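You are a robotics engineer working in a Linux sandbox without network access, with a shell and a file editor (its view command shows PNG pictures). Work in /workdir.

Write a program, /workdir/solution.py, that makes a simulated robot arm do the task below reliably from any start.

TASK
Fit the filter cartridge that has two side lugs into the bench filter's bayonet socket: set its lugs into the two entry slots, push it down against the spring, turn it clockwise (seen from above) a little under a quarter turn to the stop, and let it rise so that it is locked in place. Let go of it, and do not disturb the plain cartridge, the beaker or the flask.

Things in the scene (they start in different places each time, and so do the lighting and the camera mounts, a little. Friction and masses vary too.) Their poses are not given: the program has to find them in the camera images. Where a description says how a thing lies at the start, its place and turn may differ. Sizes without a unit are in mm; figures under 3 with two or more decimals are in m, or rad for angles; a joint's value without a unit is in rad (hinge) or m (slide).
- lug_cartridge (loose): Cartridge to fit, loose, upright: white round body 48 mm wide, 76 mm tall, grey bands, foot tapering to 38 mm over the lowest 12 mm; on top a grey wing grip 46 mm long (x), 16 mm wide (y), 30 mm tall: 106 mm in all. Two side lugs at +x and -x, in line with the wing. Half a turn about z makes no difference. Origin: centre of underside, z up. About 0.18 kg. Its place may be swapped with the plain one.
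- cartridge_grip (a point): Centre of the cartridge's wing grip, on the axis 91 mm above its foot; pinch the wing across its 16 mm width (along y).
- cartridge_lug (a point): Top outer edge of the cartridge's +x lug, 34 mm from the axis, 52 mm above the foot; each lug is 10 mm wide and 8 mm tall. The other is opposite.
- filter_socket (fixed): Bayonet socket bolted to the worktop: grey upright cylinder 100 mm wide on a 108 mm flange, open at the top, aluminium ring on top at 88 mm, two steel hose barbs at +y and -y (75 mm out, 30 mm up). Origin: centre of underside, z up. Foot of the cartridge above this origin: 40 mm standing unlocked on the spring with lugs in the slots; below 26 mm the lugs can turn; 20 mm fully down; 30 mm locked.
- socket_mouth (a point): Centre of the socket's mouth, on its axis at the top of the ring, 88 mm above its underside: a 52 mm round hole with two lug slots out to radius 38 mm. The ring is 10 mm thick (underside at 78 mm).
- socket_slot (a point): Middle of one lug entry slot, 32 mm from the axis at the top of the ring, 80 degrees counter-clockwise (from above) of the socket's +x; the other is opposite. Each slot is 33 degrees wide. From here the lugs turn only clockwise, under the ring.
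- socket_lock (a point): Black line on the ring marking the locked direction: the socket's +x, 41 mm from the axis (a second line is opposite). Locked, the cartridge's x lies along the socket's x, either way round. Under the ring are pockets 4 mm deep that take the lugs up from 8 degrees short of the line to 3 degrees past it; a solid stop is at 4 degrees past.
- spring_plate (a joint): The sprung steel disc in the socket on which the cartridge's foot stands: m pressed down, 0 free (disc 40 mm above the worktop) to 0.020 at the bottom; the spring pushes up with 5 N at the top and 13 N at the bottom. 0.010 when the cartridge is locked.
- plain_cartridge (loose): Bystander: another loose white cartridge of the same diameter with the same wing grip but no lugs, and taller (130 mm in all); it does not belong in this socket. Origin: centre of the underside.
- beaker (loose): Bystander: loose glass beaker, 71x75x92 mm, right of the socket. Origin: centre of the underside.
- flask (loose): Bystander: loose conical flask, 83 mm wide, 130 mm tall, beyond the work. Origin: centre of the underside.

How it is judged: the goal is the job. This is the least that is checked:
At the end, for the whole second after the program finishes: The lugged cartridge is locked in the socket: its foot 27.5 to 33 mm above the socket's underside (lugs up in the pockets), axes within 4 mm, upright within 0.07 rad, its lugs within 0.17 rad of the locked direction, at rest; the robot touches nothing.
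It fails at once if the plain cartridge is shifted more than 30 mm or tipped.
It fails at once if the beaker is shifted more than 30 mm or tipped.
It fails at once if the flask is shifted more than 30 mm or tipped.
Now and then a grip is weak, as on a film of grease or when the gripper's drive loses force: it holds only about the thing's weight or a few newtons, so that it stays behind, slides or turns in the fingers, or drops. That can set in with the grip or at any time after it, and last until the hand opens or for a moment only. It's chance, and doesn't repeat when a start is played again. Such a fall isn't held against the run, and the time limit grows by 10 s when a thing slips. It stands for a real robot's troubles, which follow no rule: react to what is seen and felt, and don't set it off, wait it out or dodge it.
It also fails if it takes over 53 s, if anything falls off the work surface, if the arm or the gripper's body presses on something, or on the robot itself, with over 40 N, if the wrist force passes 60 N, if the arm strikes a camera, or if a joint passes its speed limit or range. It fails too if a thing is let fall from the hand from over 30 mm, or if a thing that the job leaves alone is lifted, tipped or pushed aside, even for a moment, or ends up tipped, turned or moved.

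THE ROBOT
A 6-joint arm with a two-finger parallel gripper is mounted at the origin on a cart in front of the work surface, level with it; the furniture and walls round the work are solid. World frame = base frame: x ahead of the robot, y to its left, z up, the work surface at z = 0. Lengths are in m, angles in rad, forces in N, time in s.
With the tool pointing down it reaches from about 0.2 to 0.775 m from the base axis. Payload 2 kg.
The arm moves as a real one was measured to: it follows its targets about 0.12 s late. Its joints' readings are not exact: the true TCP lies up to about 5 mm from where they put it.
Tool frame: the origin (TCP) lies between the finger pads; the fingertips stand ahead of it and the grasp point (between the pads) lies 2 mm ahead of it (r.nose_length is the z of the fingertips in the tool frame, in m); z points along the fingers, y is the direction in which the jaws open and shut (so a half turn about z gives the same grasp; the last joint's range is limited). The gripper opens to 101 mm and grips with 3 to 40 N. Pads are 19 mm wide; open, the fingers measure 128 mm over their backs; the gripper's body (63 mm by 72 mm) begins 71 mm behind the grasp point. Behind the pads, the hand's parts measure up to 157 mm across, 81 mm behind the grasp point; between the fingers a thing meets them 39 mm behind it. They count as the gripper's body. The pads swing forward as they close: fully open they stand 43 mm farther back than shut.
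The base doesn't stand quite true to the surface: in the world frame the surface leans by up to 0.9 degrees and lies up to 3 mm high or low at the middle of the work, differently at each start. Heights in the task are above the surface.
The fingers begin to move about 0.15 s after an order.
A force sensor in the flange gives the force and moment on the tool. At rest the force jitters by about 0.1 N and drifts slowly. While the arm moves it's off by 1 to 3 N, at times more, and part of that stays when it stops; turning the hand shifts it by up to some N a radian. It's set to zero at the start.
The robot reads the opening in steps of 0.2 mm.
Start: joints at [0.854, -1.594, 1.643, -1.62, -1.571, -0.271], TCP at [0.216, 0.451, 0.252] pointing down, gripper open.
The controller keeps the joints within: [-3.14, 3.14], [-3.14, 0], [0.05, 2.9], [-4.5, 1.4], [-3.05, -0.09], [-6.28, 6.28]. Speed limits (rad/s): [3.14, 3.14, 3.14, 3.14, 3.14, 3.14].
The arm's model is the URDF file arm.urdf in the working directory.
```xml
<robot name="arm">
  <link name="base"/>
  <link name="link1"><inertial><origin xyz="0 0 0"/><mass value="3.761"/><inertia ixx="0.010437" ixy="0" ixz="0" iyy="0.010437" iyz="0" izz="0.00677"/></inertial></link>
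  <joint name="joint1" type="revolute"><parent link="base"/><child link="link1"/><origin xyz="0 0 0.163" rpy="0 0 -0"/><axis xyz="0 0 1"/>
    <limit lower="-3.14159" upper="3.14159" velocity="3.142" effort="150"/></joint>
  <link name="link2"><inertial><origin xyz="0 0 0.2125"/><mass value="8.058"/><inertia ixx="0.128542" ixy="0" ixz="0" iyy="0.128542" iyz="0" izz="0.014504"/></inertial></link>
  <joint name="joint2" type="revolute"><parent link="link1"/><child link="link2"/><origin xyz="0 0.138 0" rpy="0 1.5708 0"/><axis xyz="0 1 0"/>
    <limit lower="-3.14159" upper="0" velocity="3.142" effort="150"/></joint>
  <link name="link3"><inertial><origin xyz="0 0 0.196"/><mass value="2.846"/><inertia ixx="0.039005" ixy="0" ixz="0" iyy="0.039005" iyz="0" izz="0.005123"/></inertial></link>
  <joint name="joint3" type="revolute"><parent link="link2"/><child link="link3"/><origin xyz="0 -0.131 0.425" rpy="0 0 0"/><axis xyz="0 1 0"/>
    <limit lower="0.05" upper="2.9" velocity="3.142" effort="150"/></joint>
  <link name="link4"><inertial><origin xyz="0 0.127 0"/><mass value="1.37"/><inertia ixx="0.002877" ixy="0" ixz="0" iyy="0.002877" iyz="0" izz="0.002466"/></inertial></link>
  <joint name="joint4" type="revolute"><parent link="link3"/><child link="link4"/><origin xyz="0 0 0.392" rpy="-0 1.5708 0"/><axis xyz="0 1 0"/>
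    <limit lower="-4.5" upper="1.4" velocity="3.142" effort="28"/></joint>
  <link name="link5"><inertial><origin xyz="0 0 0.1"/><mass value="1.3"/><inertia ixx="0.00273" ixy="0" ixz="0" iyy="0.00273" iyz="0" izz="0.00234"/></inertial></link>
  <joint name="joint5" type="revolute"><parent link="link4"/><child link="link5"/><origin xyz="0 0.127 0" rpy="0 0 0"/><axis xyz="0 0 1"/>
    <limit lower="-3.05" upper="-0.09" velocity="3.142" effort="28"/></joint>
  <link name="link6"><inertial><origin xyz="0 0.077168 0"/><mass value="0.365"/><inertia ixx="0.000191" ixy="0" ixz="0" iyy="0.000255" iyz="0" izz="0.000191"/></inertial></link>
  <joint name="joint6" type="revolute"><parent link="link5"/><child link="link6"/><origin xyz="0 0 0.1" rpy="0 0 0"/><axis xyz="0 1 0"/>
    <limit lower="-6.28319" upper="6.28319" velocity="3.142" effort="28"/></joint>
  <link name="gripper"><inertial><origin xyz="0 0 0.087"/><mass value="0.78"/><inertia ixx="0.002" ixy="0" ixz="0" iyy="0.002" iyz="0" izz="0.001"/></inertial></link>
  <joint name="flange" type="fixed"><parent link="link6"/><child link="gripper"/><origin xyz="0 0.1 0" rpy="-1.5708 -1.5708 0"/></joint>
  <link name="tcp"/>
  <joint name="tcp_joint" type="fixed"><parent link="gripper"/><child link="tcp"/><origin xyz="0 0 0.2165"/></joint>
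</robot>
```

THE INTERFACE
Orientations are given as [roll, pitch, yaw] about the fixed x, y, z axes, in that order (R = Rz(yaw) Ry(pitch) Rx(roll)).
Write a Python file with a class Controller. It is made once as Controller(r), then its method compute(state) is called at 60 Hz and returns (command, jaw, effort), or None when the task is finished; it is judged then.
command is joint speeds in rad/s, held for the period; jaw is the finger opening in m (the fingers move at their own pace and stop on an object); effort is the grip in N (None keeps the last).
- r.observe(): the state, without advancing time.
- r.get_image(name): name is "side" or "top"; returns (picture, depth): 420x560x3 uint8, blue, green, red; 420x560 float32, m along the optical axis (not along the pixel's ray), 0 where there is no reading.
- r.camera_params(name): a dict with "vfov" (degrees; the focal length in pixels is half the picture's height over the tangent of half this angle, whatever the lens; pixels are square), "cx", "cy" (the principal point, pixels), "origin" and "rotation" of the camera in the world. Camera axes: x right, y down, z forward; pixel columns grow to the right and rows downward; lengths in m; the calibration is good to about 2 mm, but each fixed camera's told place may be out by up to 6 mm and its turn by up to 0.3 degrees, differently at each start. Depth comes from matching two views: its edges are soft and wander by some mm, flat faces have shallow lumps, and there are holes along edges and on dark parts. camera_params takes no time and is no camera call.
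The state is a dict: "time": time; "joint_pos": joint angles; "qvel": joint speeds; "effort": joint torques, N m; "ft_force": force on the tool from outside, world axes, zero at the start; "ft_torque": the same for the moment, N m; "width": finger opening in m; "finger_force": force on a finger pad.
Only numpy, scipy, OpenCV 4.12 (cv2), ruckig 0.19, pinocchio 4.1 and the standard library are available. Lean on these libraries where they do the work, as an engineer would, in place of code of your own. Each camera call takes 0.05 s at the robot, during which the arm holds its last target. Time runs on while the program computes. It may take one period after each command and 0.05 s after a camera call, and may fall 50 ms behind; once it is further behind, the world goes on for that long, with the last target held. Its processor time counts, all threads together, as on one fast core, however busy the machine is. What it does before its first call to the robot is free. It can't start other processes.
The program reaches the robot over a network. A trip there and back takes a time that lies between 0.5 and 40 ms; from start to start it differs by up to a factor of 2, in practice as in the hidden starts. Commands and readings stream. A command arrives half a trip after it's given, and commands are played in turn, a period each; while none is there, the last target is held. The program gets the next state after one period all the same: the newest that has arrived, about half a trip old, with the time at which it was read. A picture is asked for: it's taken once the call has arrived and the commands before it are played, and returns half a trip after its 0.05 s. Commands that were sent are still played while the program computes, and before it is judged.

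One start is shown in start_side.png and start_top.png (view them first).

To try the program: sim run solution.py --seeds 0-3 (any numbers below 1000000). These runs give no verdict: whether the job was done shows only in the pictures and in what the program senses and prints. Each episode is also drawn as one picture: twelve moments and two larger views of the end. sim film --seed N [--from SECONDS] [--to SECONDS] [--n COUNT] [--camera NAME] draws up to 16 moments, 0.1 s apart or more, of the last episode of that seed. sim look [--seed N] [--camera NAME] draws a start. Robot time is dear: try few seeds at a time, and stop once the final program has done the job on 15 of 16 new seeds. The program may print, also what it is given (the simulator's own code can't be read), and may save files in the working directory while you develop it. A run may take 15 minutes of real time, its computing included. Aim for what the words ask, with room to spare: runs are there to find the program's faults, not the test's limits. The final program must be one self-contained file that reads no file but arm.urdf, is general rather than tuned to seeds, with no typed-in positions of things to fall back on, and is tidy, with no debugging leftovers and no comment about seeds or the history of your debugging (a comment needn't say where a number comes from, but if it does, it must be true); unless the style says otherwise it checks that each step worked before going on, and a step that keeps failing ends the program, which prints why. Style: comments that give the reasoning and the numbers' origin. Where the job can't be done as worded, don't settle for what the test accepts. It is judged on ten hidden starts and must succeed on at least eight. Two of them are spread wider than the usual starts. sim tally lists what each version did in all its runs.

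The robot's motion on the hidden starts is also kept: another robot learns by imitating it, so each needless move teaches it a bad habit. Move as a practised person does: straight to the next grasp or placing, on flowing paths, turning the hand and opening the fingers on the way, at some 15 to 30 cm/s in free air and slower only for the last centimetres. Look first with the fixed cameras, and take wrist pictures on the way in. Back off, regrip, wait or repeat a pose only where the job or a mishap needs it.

View /workdir/start_side.png

View /workdir/start_top.png

```bash
cd /workdir; ls -la; sim --help; sim run --help; sim look --help; sim film --help; nproc; python3 -V
```

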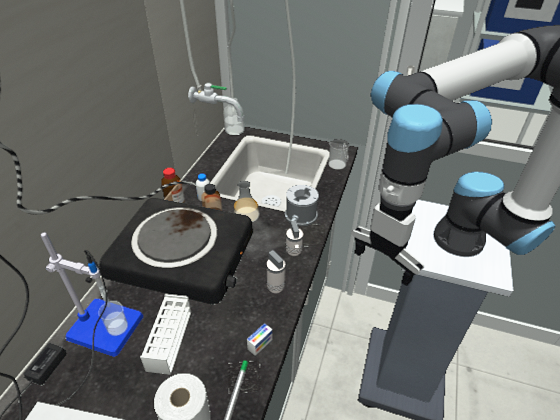

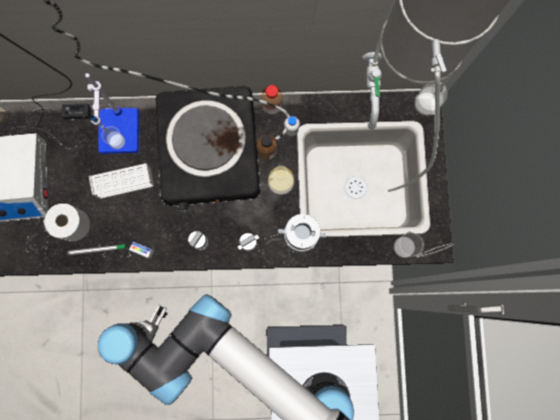

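```text
total 688
drwxr-xr-x  3 agent agent   4096 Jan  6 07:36 .
drwxr-xr-x 23 root  root    4096 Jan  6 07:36 ..
-rw-r--r--  1 agent agent   2854 Jan  1  1970 arm.urdf
drwxr-xr-x  2 agent agent   4096 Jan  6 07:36 pics
-rw-r--r--  1 agent agent 351790 Jan  1  1970 start_side.png
-rw-r--r--  1 agent agent 332517 Jan  1  1970 start_top.png
usage: sim [-h] {run,look,film,tally} ...

positional arguments:
  {run,look,film,tally}

options:
  -h, --help            show this help message and exit
usage: sim run [-h] [--seeds SEEDS] [--film] program

positional arguments:
  program

options:
  -h, --help     show this help message and exit
  --seeds SEEDS
  --film
usage: sim look [-h] [--seed SEED] [--camera CAMERA]

options:
  -h, --help       show this help message and exit
  --seed SEED
  --camera CAMERA
usage: sim film [-h] [--seed SEED] [--from START] [--to STOP] [--n N]
                [--camera CAMERA]

options:
  -h, --help       show this help message and exit
  --seed SEED
  --from START
  --to STOP
  --n N
  --camera CAMERA
4
Python 3.13.15
```

```bash
cd /workdir; mkdir -p data; cat > grab.py <<'E'
import numpy as np, pickle, time, os
class Controller:
    def __init__(s, r):
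        s.r=r
        d={'state':r.observe(),'nose':r.nose_length}
        print([a for a in dir(r) if not a.startswith('_')])
        for n in ('top','side'):
            d[n]=[r.get_image(n) for i in range(3)]
            d[n+'_p']=r.camera_params(n)
            print(d[n+'_p'])
        print(d['state'],d['nose'],r.observe()['time'])
        pickle.dump(d,open('/workdir/data/g_%d.pkl'%time.time_ns(),'wb'))
    def compute(s,st): return None
E
sim run grab.py --seeds 0-5; ls data pics
```

```text
seed 0: ran (1.71 s)
  peaks (forces smoothed over 0.04 s; joint_speed as a share of its limit): {'wrist_N': 0.02, 'joint_speed': 0.0}
  printed:
    ['Unreachable', 'camera_params', 'get_image', 'nose_length', 'observe']
    {'vfov': 41.798920653835985, 'cx': 274.2071955477101, 'cy': 213.6623460953274, 'origin': array([0.3290856 , 0.14119311, 1.67756325]), 'rotation': array([-3.0034937 ,  0.00654199, -1.56816176])}
    {'vfov': 51.88436215251567, 'cx': 277.8334477405705, 'cy': 214.3104476394856, 'origin': array([0.23186631, 1.08518627, 0.95109372]), 'rotation': array([-2.28201995,  0.01241929, -2.85115642])}
    {'time': 0.0, 'joint_pos': array([ 0.853692, -1.5939  ,  1.6434  , -1.6203  , -1.5708  , -0.271308]), 'qvel': array([ 0.00142367, -0.00076692, -0.0028781 , -0.00105535, -0.00281553,
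           -0.000184  ]), 'effort': array([-2.71968863e-02, -2.18279171e+01, -2.24811571e+01, -2.38283472e+00,
           -1.15390954e-02,  1.96360378e-03]), 'ft_force': array([0., 0., 0.]), 'ft_torque': array([-4.06850435e-05, -5.72451560e-04,  3.46281902e-04]), 'finger_force': 0.0, 'width': 0.100812} 0.017 0.4
seed 1: ran (1.74 s)
  peaks (forces smoothed over 0.04 s; joint_speed as a share of its limit): {'wrist_N': 0.02, 'joint_speed': 0.0}
  printed:
    ['Unreachable', 'camera_params', 'get_image', 'nose_length', 'observe']
    {'vfov': 41.798920653835985, 'cx': 274.2071955477101, 'cy': 213.6623460953274, 'origin': array([0.3491864 , 0.14588089, 1.67262163]), 'rotation': array([-3.03575401, -0.00359607, -1.58994953])}
    {'vfov': 51.88436215251567, 'cx': 277.8334477405705, 'cy': 214.3104476394856, 'origin': array([0.2611934 , 1.09887855, 0.96620611]), 'rotation': array([-2.29158413, -0.00676965, -2.86969712])}
    {'time': 0.0, 'joint_pos': array([ 0.853704, -1.5939  ,  1.6434  , -1.6203  , -1.5708  , -0.271296]), 'qvel': array([-0.00056705,  0.00029765, -0.00306163,  0.00064622,  0.00201715,
            0.00231285]), 'effort': array([-3.34571604e-01, -2.12102758e+01, -2.25203270e+01, -2.40800539e+00,
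           -1.16830744e-02,  4.57694244e-03]), 'ft_force': array([0., 0., 0.]), 'ft_torque': array([0.00663504, 0.0044231 , 0.00250016]), 'finger_force': 0.0, 'width': 0.100812} 0.017 0.4333
seed 2: ran (1.72 s)
  peaks (forces smoothed over 0.04 s; joint_speed as a share of its limit): {'wrist_N': 0.02, 'joint_speed': 0.0}
  printed:
    ['Unreachable', 'camera_params', 'get_image', 'nose_length', 'observe']
    {'vfov': 41.798920653835985, 'cx': 274.2071955477101, 'cy': 213.6623460953274, 'origin': array([0.31021376, 0.11930568, 1.6978374 ]), 'rotation': array([-3.00374763,  0.01708093, -1.5999851 ])}
    {'vfov': 51.88436215251567, 'cx': 277.8334477405705, 'cy': 214.3104476394856, 'origin': array([0.2517409 , 1.08301168, 0.96721439]), 'rotation': array([-2.30106805,  0.02564528, -2.84926429])}
    {'time': 0.0, 'joint_pos': array([ 0.853704, -1.5939  ,  1.6434  , -1.6203  , -1.5708  , -0.271296]), 'qvel': array([-0.00087399, -0.00111676,  0.00145537,  0.00093095,  0.00129659,
           -0.00240874]), 'effort': array([ 4.66159261e-02, -2.19818305e+01, -2.24713558e+01, -2.37737339e+00,
           -9.84668058e-03, -3.54232491e-03]), 'ft_force': array([0., 0., 0.]), 'ft_torque': array([-0.00010186,  0.00096393,  0.00072689]), 'finger_force': 0.0, 'width': 0.100812} 0.017 0.4167
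seed 3: ran (1.77 s)
  peaks (forces smoothed over 0.04 s; joint_speed as a share of its limit): {'wrist_N': 0.02, 'joint_speed': 0.0}
  printed:
    ['Unreachable', 'camera_params', 'get_image', 'nose_length', 'observe']
    {'vfov': 41.798920653835985, 'cx': 274.2071955477101, 'cy': 213.6623460953274, 'origin': array([0.30476045, 0.12925232, 1.68834073]), 'rotation': array([-3.00263406,  0.00753865, -1.58314218])}
    {'vfov': 51.88436215251567, 'cx': 277.8334477405705, 'cy': 214.3104476394856, 'origin': array([0.21703472, 1.08645755, 0.95241497]), 'rotation': array([-2.29362106, -0.00622316, -2.80326471])}
    {'time': 0.0, 'joint_pos': array([ 0.853704, -1.5939  ,  1.6434  , -1.6203  , -1.5708  , -0.271296]), 'qvel': array([-0.00133095,  0.00130972,  0.00106179,  0.00099363, -0.00036486,
           -0.00130642]), 'effort': array([ 3.83733067e-01, -2.21314877e+01, -2.24607319e+01, -2.36528700e+00,
            1.52224892e-02, -7.34967948e-04]), 'ft_force': array([0., 0., 0.]), 'ft_torque': array([-0.0052234 ,  0.00081813,  0.00398193]), 'finger_force': 0.0, 'width': 0.100812} 0.017 0.4583
seed 4: ran (1.77 s)
  peaks (forces smoothed over 0.04 s; joint_speed as a share of its limit): {'wrist_N': 0.02, 'joint_speed': 0.0}
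  printed:
    ['Unreachable', 'camera_params', 'get_image', 'nose_length', 'observe']
    {'vfov': 41.798920653835985, 'cx': 274.2071955477101, 'cy': 213.6623460953274, 'origin': array([0.34501174, 0.14812094, 1.67152801]), 'rotation': array([-3.00942419, -0.00469642, -1.60297117])}
    {'vfov': 51.88436215251567, 'cx': 277.8334477405705, 'cy': 214.3104476394856, 'origin': array([0.24769126, 1.10192498, 0.96776184]), 'rotation': array([-2.27397135, -0.03068937, -2.81521472])}
    {'time': 0.0, 'joint_pos': array([ 0.853704, -1.5939  ,  1.6434  , -1.6203  , -1.5708  , -0.271296]), 'qvel': array([-0.00047976,  0.00059112, -0.00119658, -0.0010416 , -0.00190186,
            0.00036834]), 'effort': array([-2.36644462e-01, -2.12614691e+01, -2.25216383e+01, -2.40512891e+00,
           -1.43851927e-02, -2.69443008e-03]), 'ft_force': array([0., 0., 0.]), 'ft_torque': array([ 0.00092659, -0.00173303,  0.00810974]), 'finger_force': 0.0, 'width': 0.100812} 0.017 0.4583
seed 5: ran (1.7 s)
  peaks (forces smoothed over 0.04 s; joint_speed as a share of its limit): {'wrist_N': 0.03, 'joint_speed': 0.0}
  printed:
    ['Unreachable', 'camera_params', 'get_image', 'nose_length', 'observe']
    {'vfov': 41.798920653835985, 'cx': 274.2071955477101, 'cy': 213.6623460953274, 'origin': array([0.30417321, 0.12138718, 1.69732464]), 'rotation': array([-2.99599922,  0.01226844, -1.5909687 ])}
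    {'vfov': 51.88436215251567, 'cx': 277.8334477405705, 'cy': 214.3104476394856, 'origin': array([0.26142859, 1.07642168, 0.95985662]), 'rotation': array([-2.31417524,  0.01931856, -2.87214464])}
    {'time': 0.0, 'joint_pos': array([ 0.853704, -1.5939  ,  1.6434  , -1.6203  , -1.5708  , -0.271308]), 'qvel': array([ 0.00056715,  0.00274659, -0.00148952, -0.00235542,  0.00083795,
            0.00023721]), 'effort': array([-3.63457417e-02, -2.19924743e+01, -2.24763352e+01, -2.37290525e+00,
           -2.19983214e-02,  2.26603856e-03]), 'ft_force': array([0., 0., 0.]), 'ft_torque': array([-0.00780474, -0.00274501, -0.00066585]), 'finger_force': 0.0, 'width': 0.100812} 0.017 0.3917
6 run
data:
g_1799221017559713293.pkl
g_1799221017572161862.pkl
g_1799221017642609487.pkl
g_1799221017659069332.pkl
g_1799221023166976869.pkl
g_1799221023571819362.pkl

pics:
```

```bash
cd /workdir; cat > viz.py <<'E'
import numpy as np, pickle, glob, cv2
from scipy.spatial.transform import Rotation as Rot
def cam(p):
    f=210/np.tan(np.radians(p['vfov'])/2); R=Rot.from_euler('xyz',p['rotation']).as_matrix(); return f,R,p['origin']
def proj(p,P):
    f,R,o=cam(p); c=(np.array(P)-o)@R; return c[...,0]/c[...,2]*f+p['cx'],c[...,1]/c[...,2]*f+p['cy']
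def cloud(p,d):
    f,R,o=cam(p); v,u=np.mgrid[:420,:560]
    return np.stack([(u-p['cx'])/f*d,(v-p['cy'])/f*d,d],-1)@R.T+o
if __name__=='__main__':
  for n,(w,h),s in (('top',(180,80),5),('side',(100,140),5)):
    rows=[]
    for fn in sorted(glob.glob('data/g_*')):
        d=pickle.load(open(fn,'rb')); p=d[n+'_p']; im,de=d[n][0]
        u,v=proj(p,[0.46,0.22,0.07]); u=int(u-w/2);v=int(v-h/2)
        z=cloud(p,de)[...,2]; zc=cv2.applyColorMap(np.clip((z+.01)/.15*255,0,255).astype('u1'),cv2.COLORMAP_TURBO); zc[de==0]=0
        a=[cv2.resize(x[v:v+h,u:u+w],None,fx=s,fy=s,interpolation=cv2.INTER_NEAREST) for x in (im,zc)]
        rows.append(np.hstack(a) if n=='top' else np.vstack(a))
    cv2.imwrite(f'data/{n}.png',np.vstack(rows[:4]) if n=='top' else np.hstack(rows[:4]))
E
python3 viz.py
```

View /workdir/data/top.png

View /workdir/data/side.png

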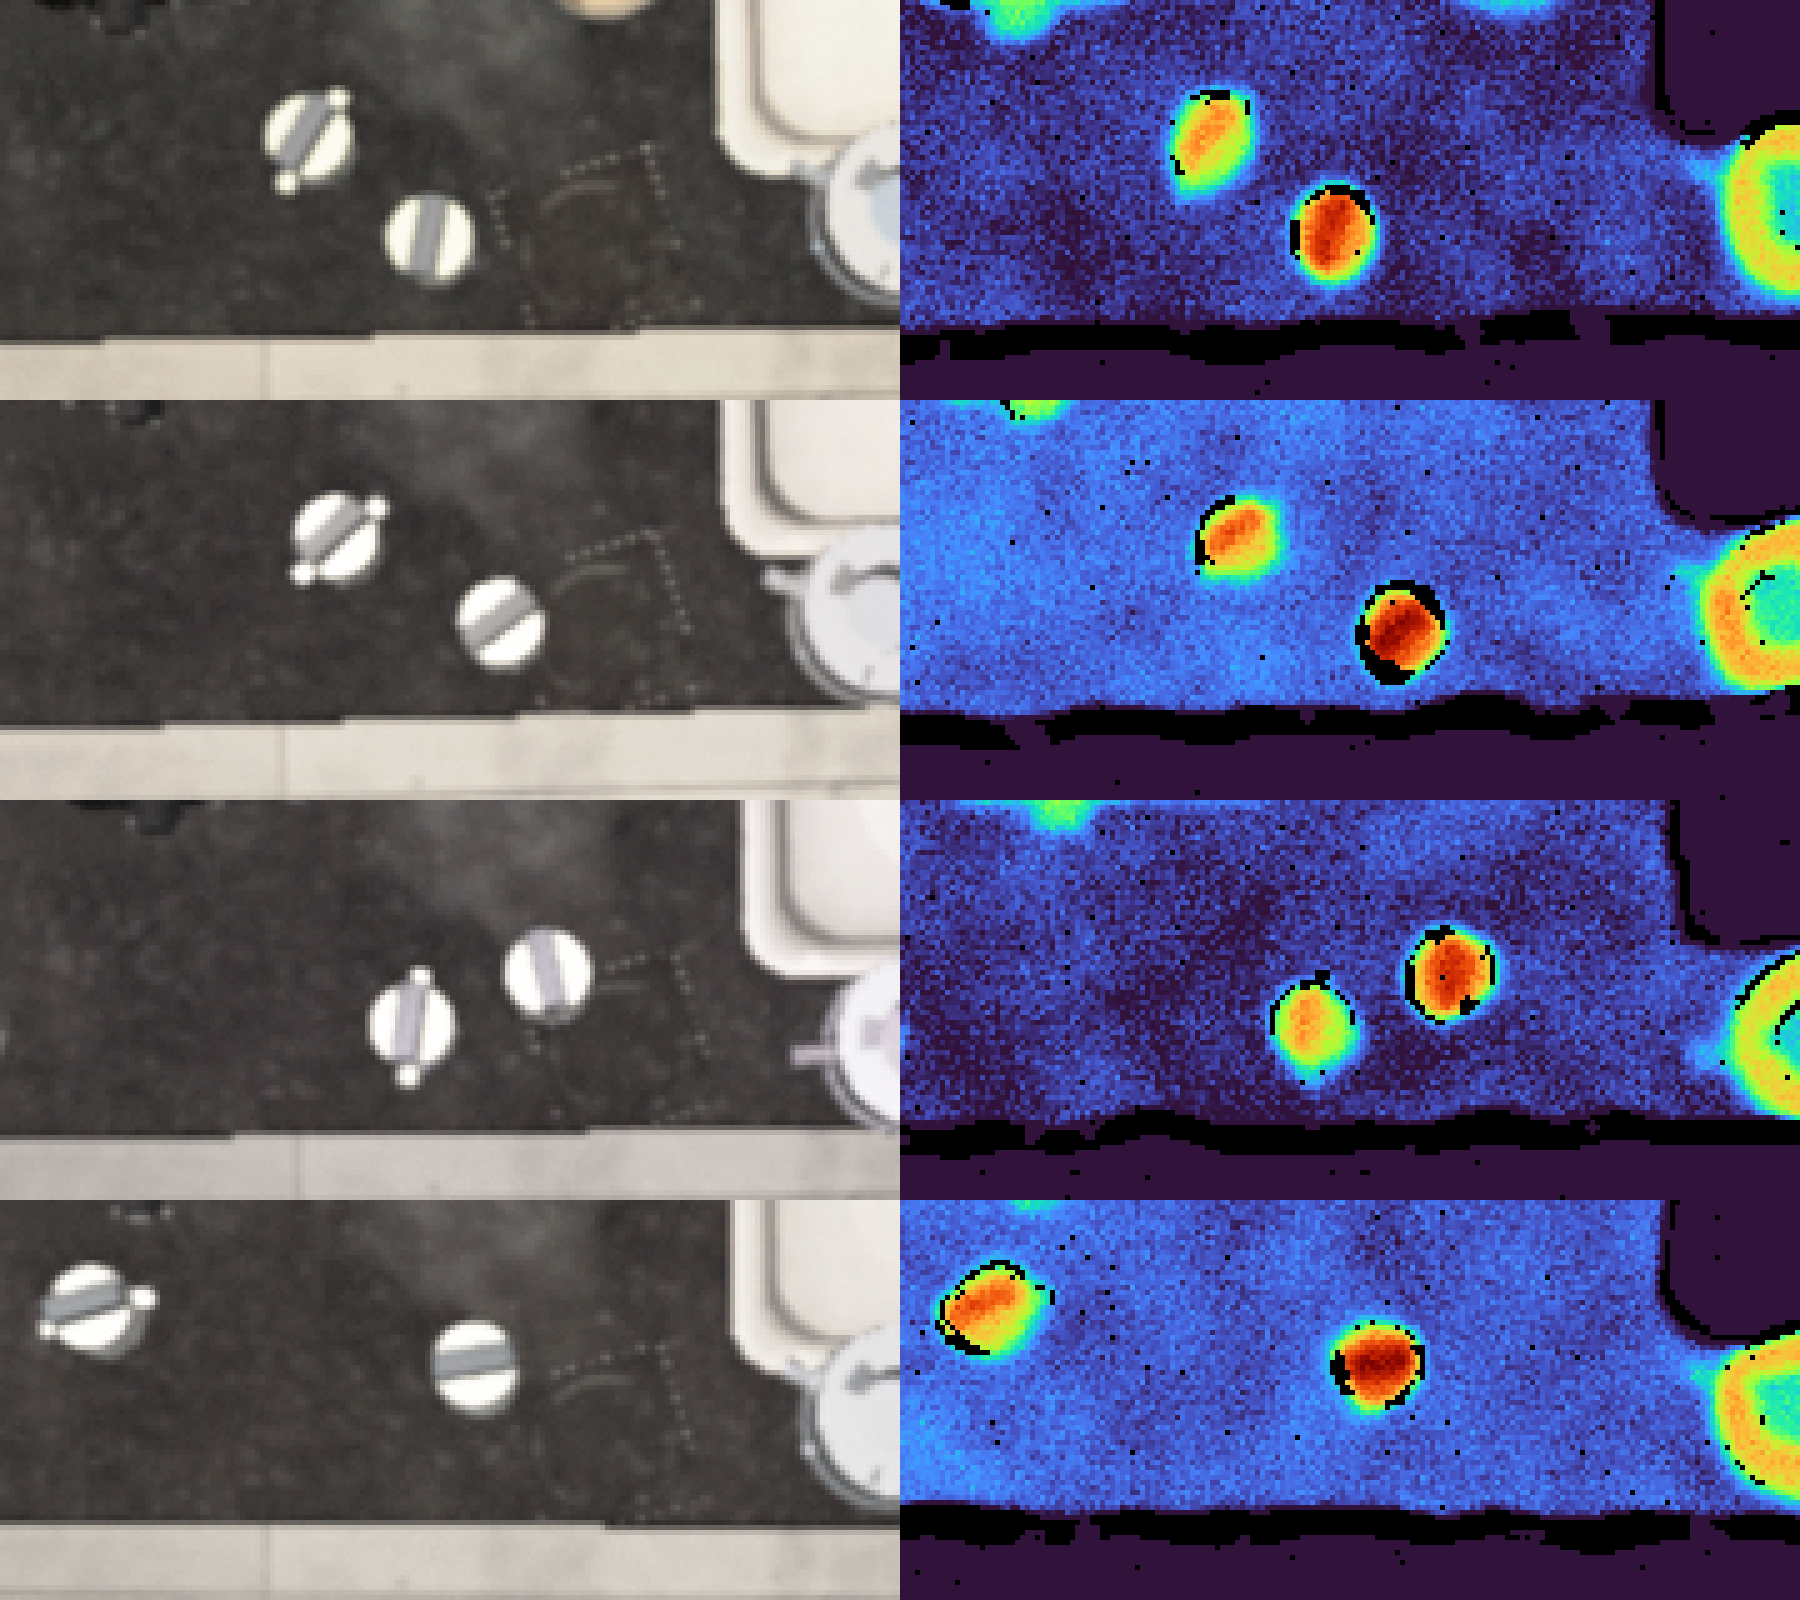

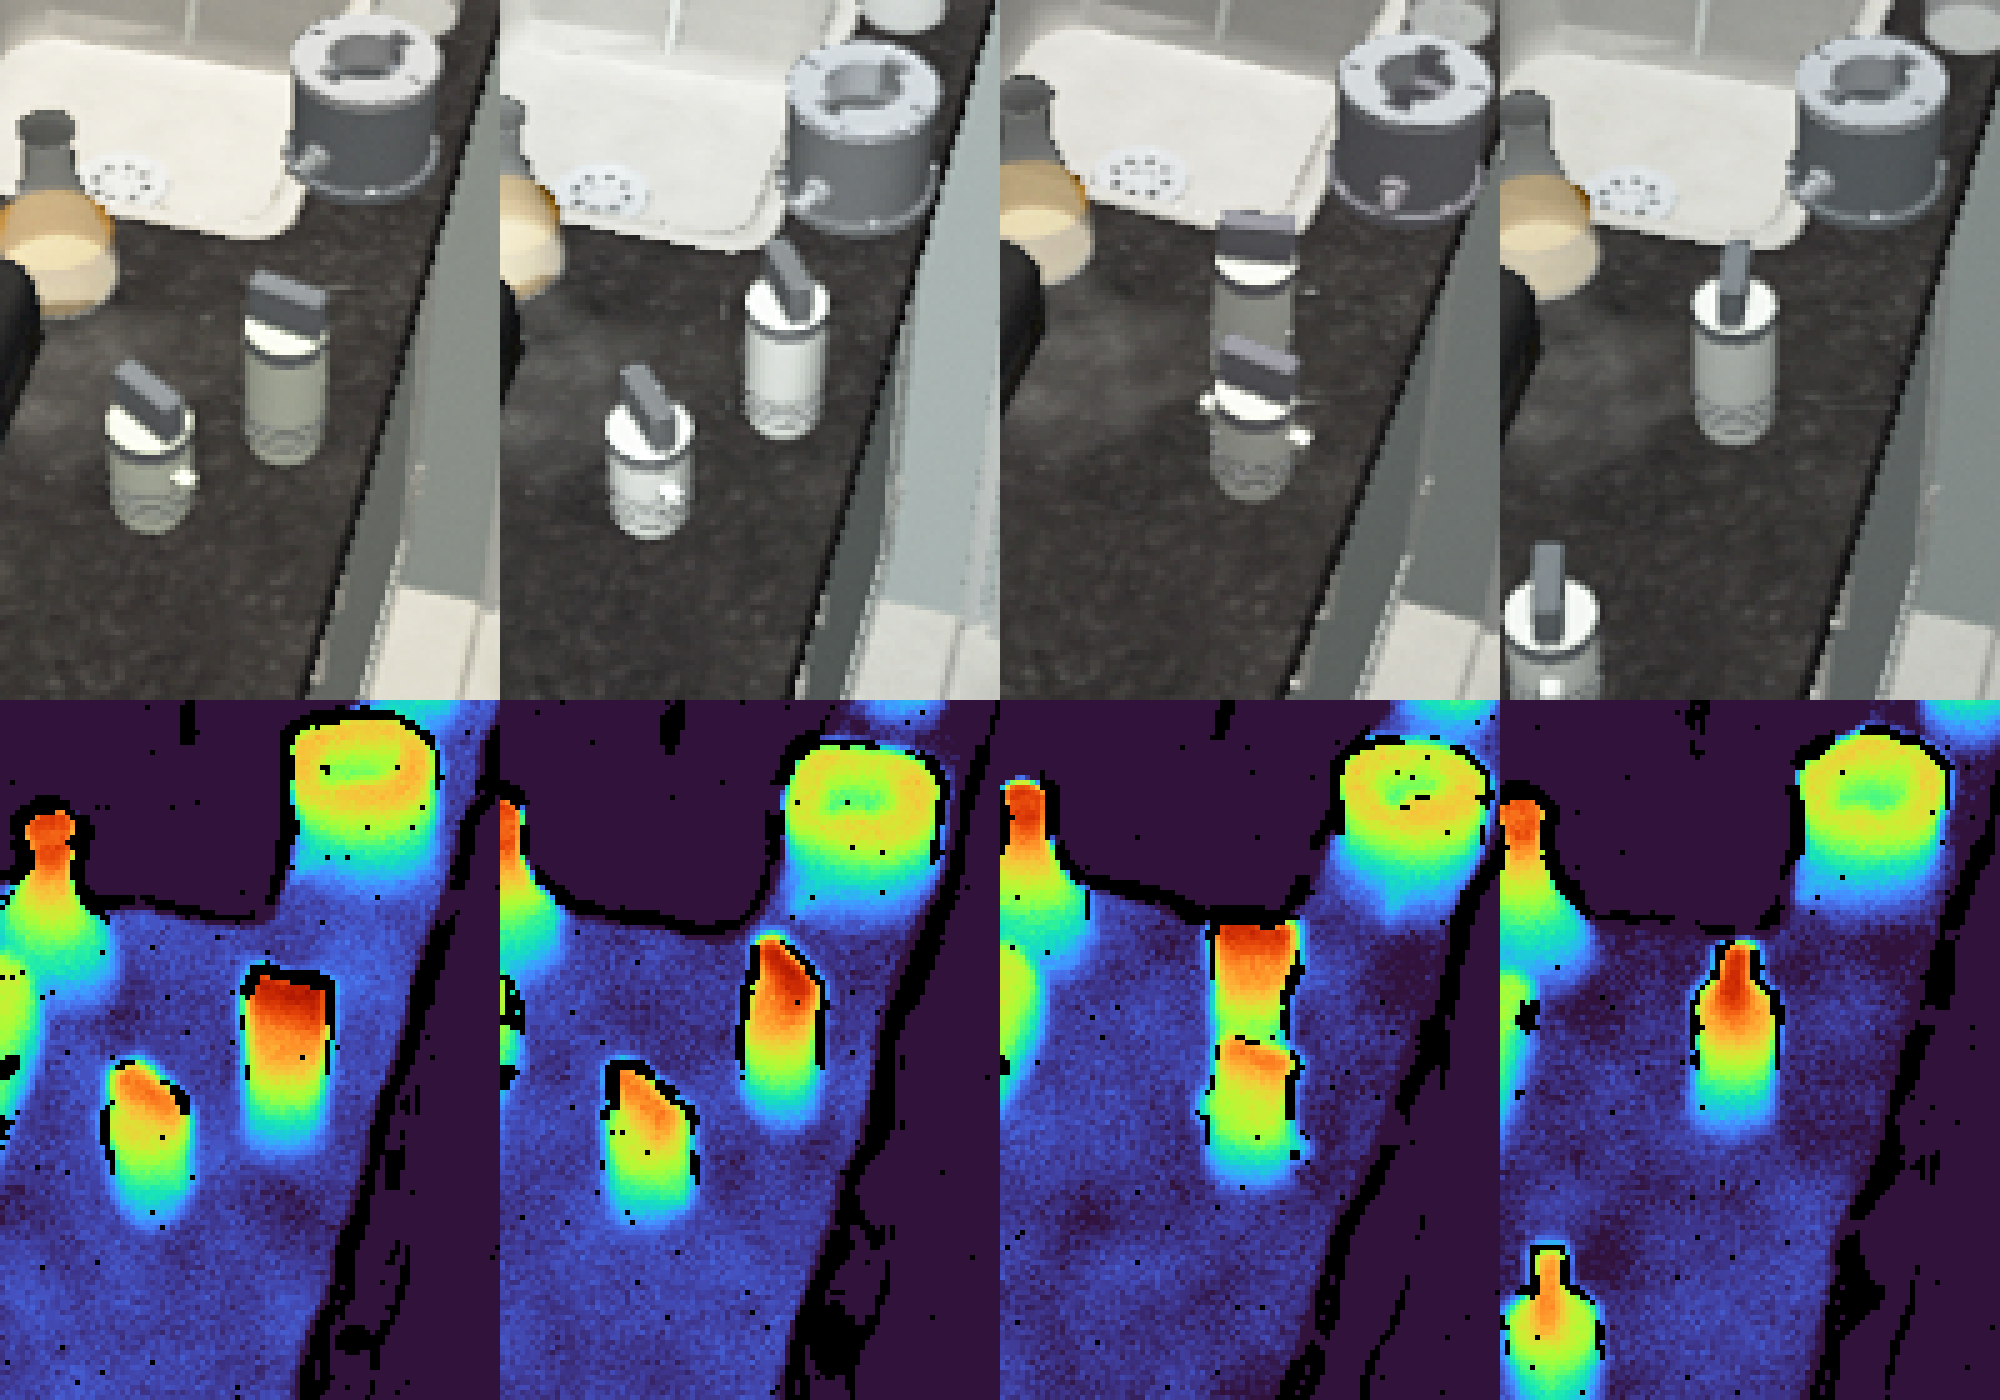

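```bash
cd /workdir; cat > viz2.py <<'E'
from viz import *
rows=[]
for fn in sorted(glob.glob('data/g_*')):
    d=pickle.load(open(fn,'rb')); col=[]
    P=cloud(d['top_p'],d['top'][0][1]); m=(abs(P[...,2]-.085)<.012)&(P[...,0]>.35)&(P[...,0]<.52)&(abs(P[...,1]+.04)<.1)
    c=np.median(P[m],0); print(c, np.abs(d['top'][0][0].astype(float)-d['top'][1][0]).mean(), np.median(np.abs(d['top'][0][1]-d['top'][1][1])))
    for n in('top','side'):
        p=d[n+'_p']; im=np.mean([x[0] for x in d[n]],0).astype('u1')
        u,v=proj(p,c-[0,0,.02]);u=int(u);v=int(v); h=32 if n=='top' else 27
        col.append(cv2.resize(im[v-h:v+h,u-h:u+h],(480,480),interpolation=cv2.INTER_NEAREST))
    rows.append(np.hstack(col))
cv2.imwrite('data/s.png',np.hstack([np.vstack(rows[:3]),np.vstack(rows[3:])]))
E
python3 viz2.py
```

View /workdir/data/s.png

```text
[ 0.45640219 -0.05089265  0.08124568] 1.1985048185941043 0.0048891306
[ 0.44995253 -0.03453817  0.08515834] 1.163030045351474 0.004889846
[ 0.43828793 -0.04896426  0.08031164] 1.2028557256235828 0.0048727393
[ 0.45457261 -0.04624422  0.08589862] 1.1644770408163265 0.0047394633
[0.44115394 0.02026596 0.07831847] 1.201390306122449 0.004843712
[0.47248626 0.0343341  0.08139768] 1.1790986394557823 0.0047580004
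```

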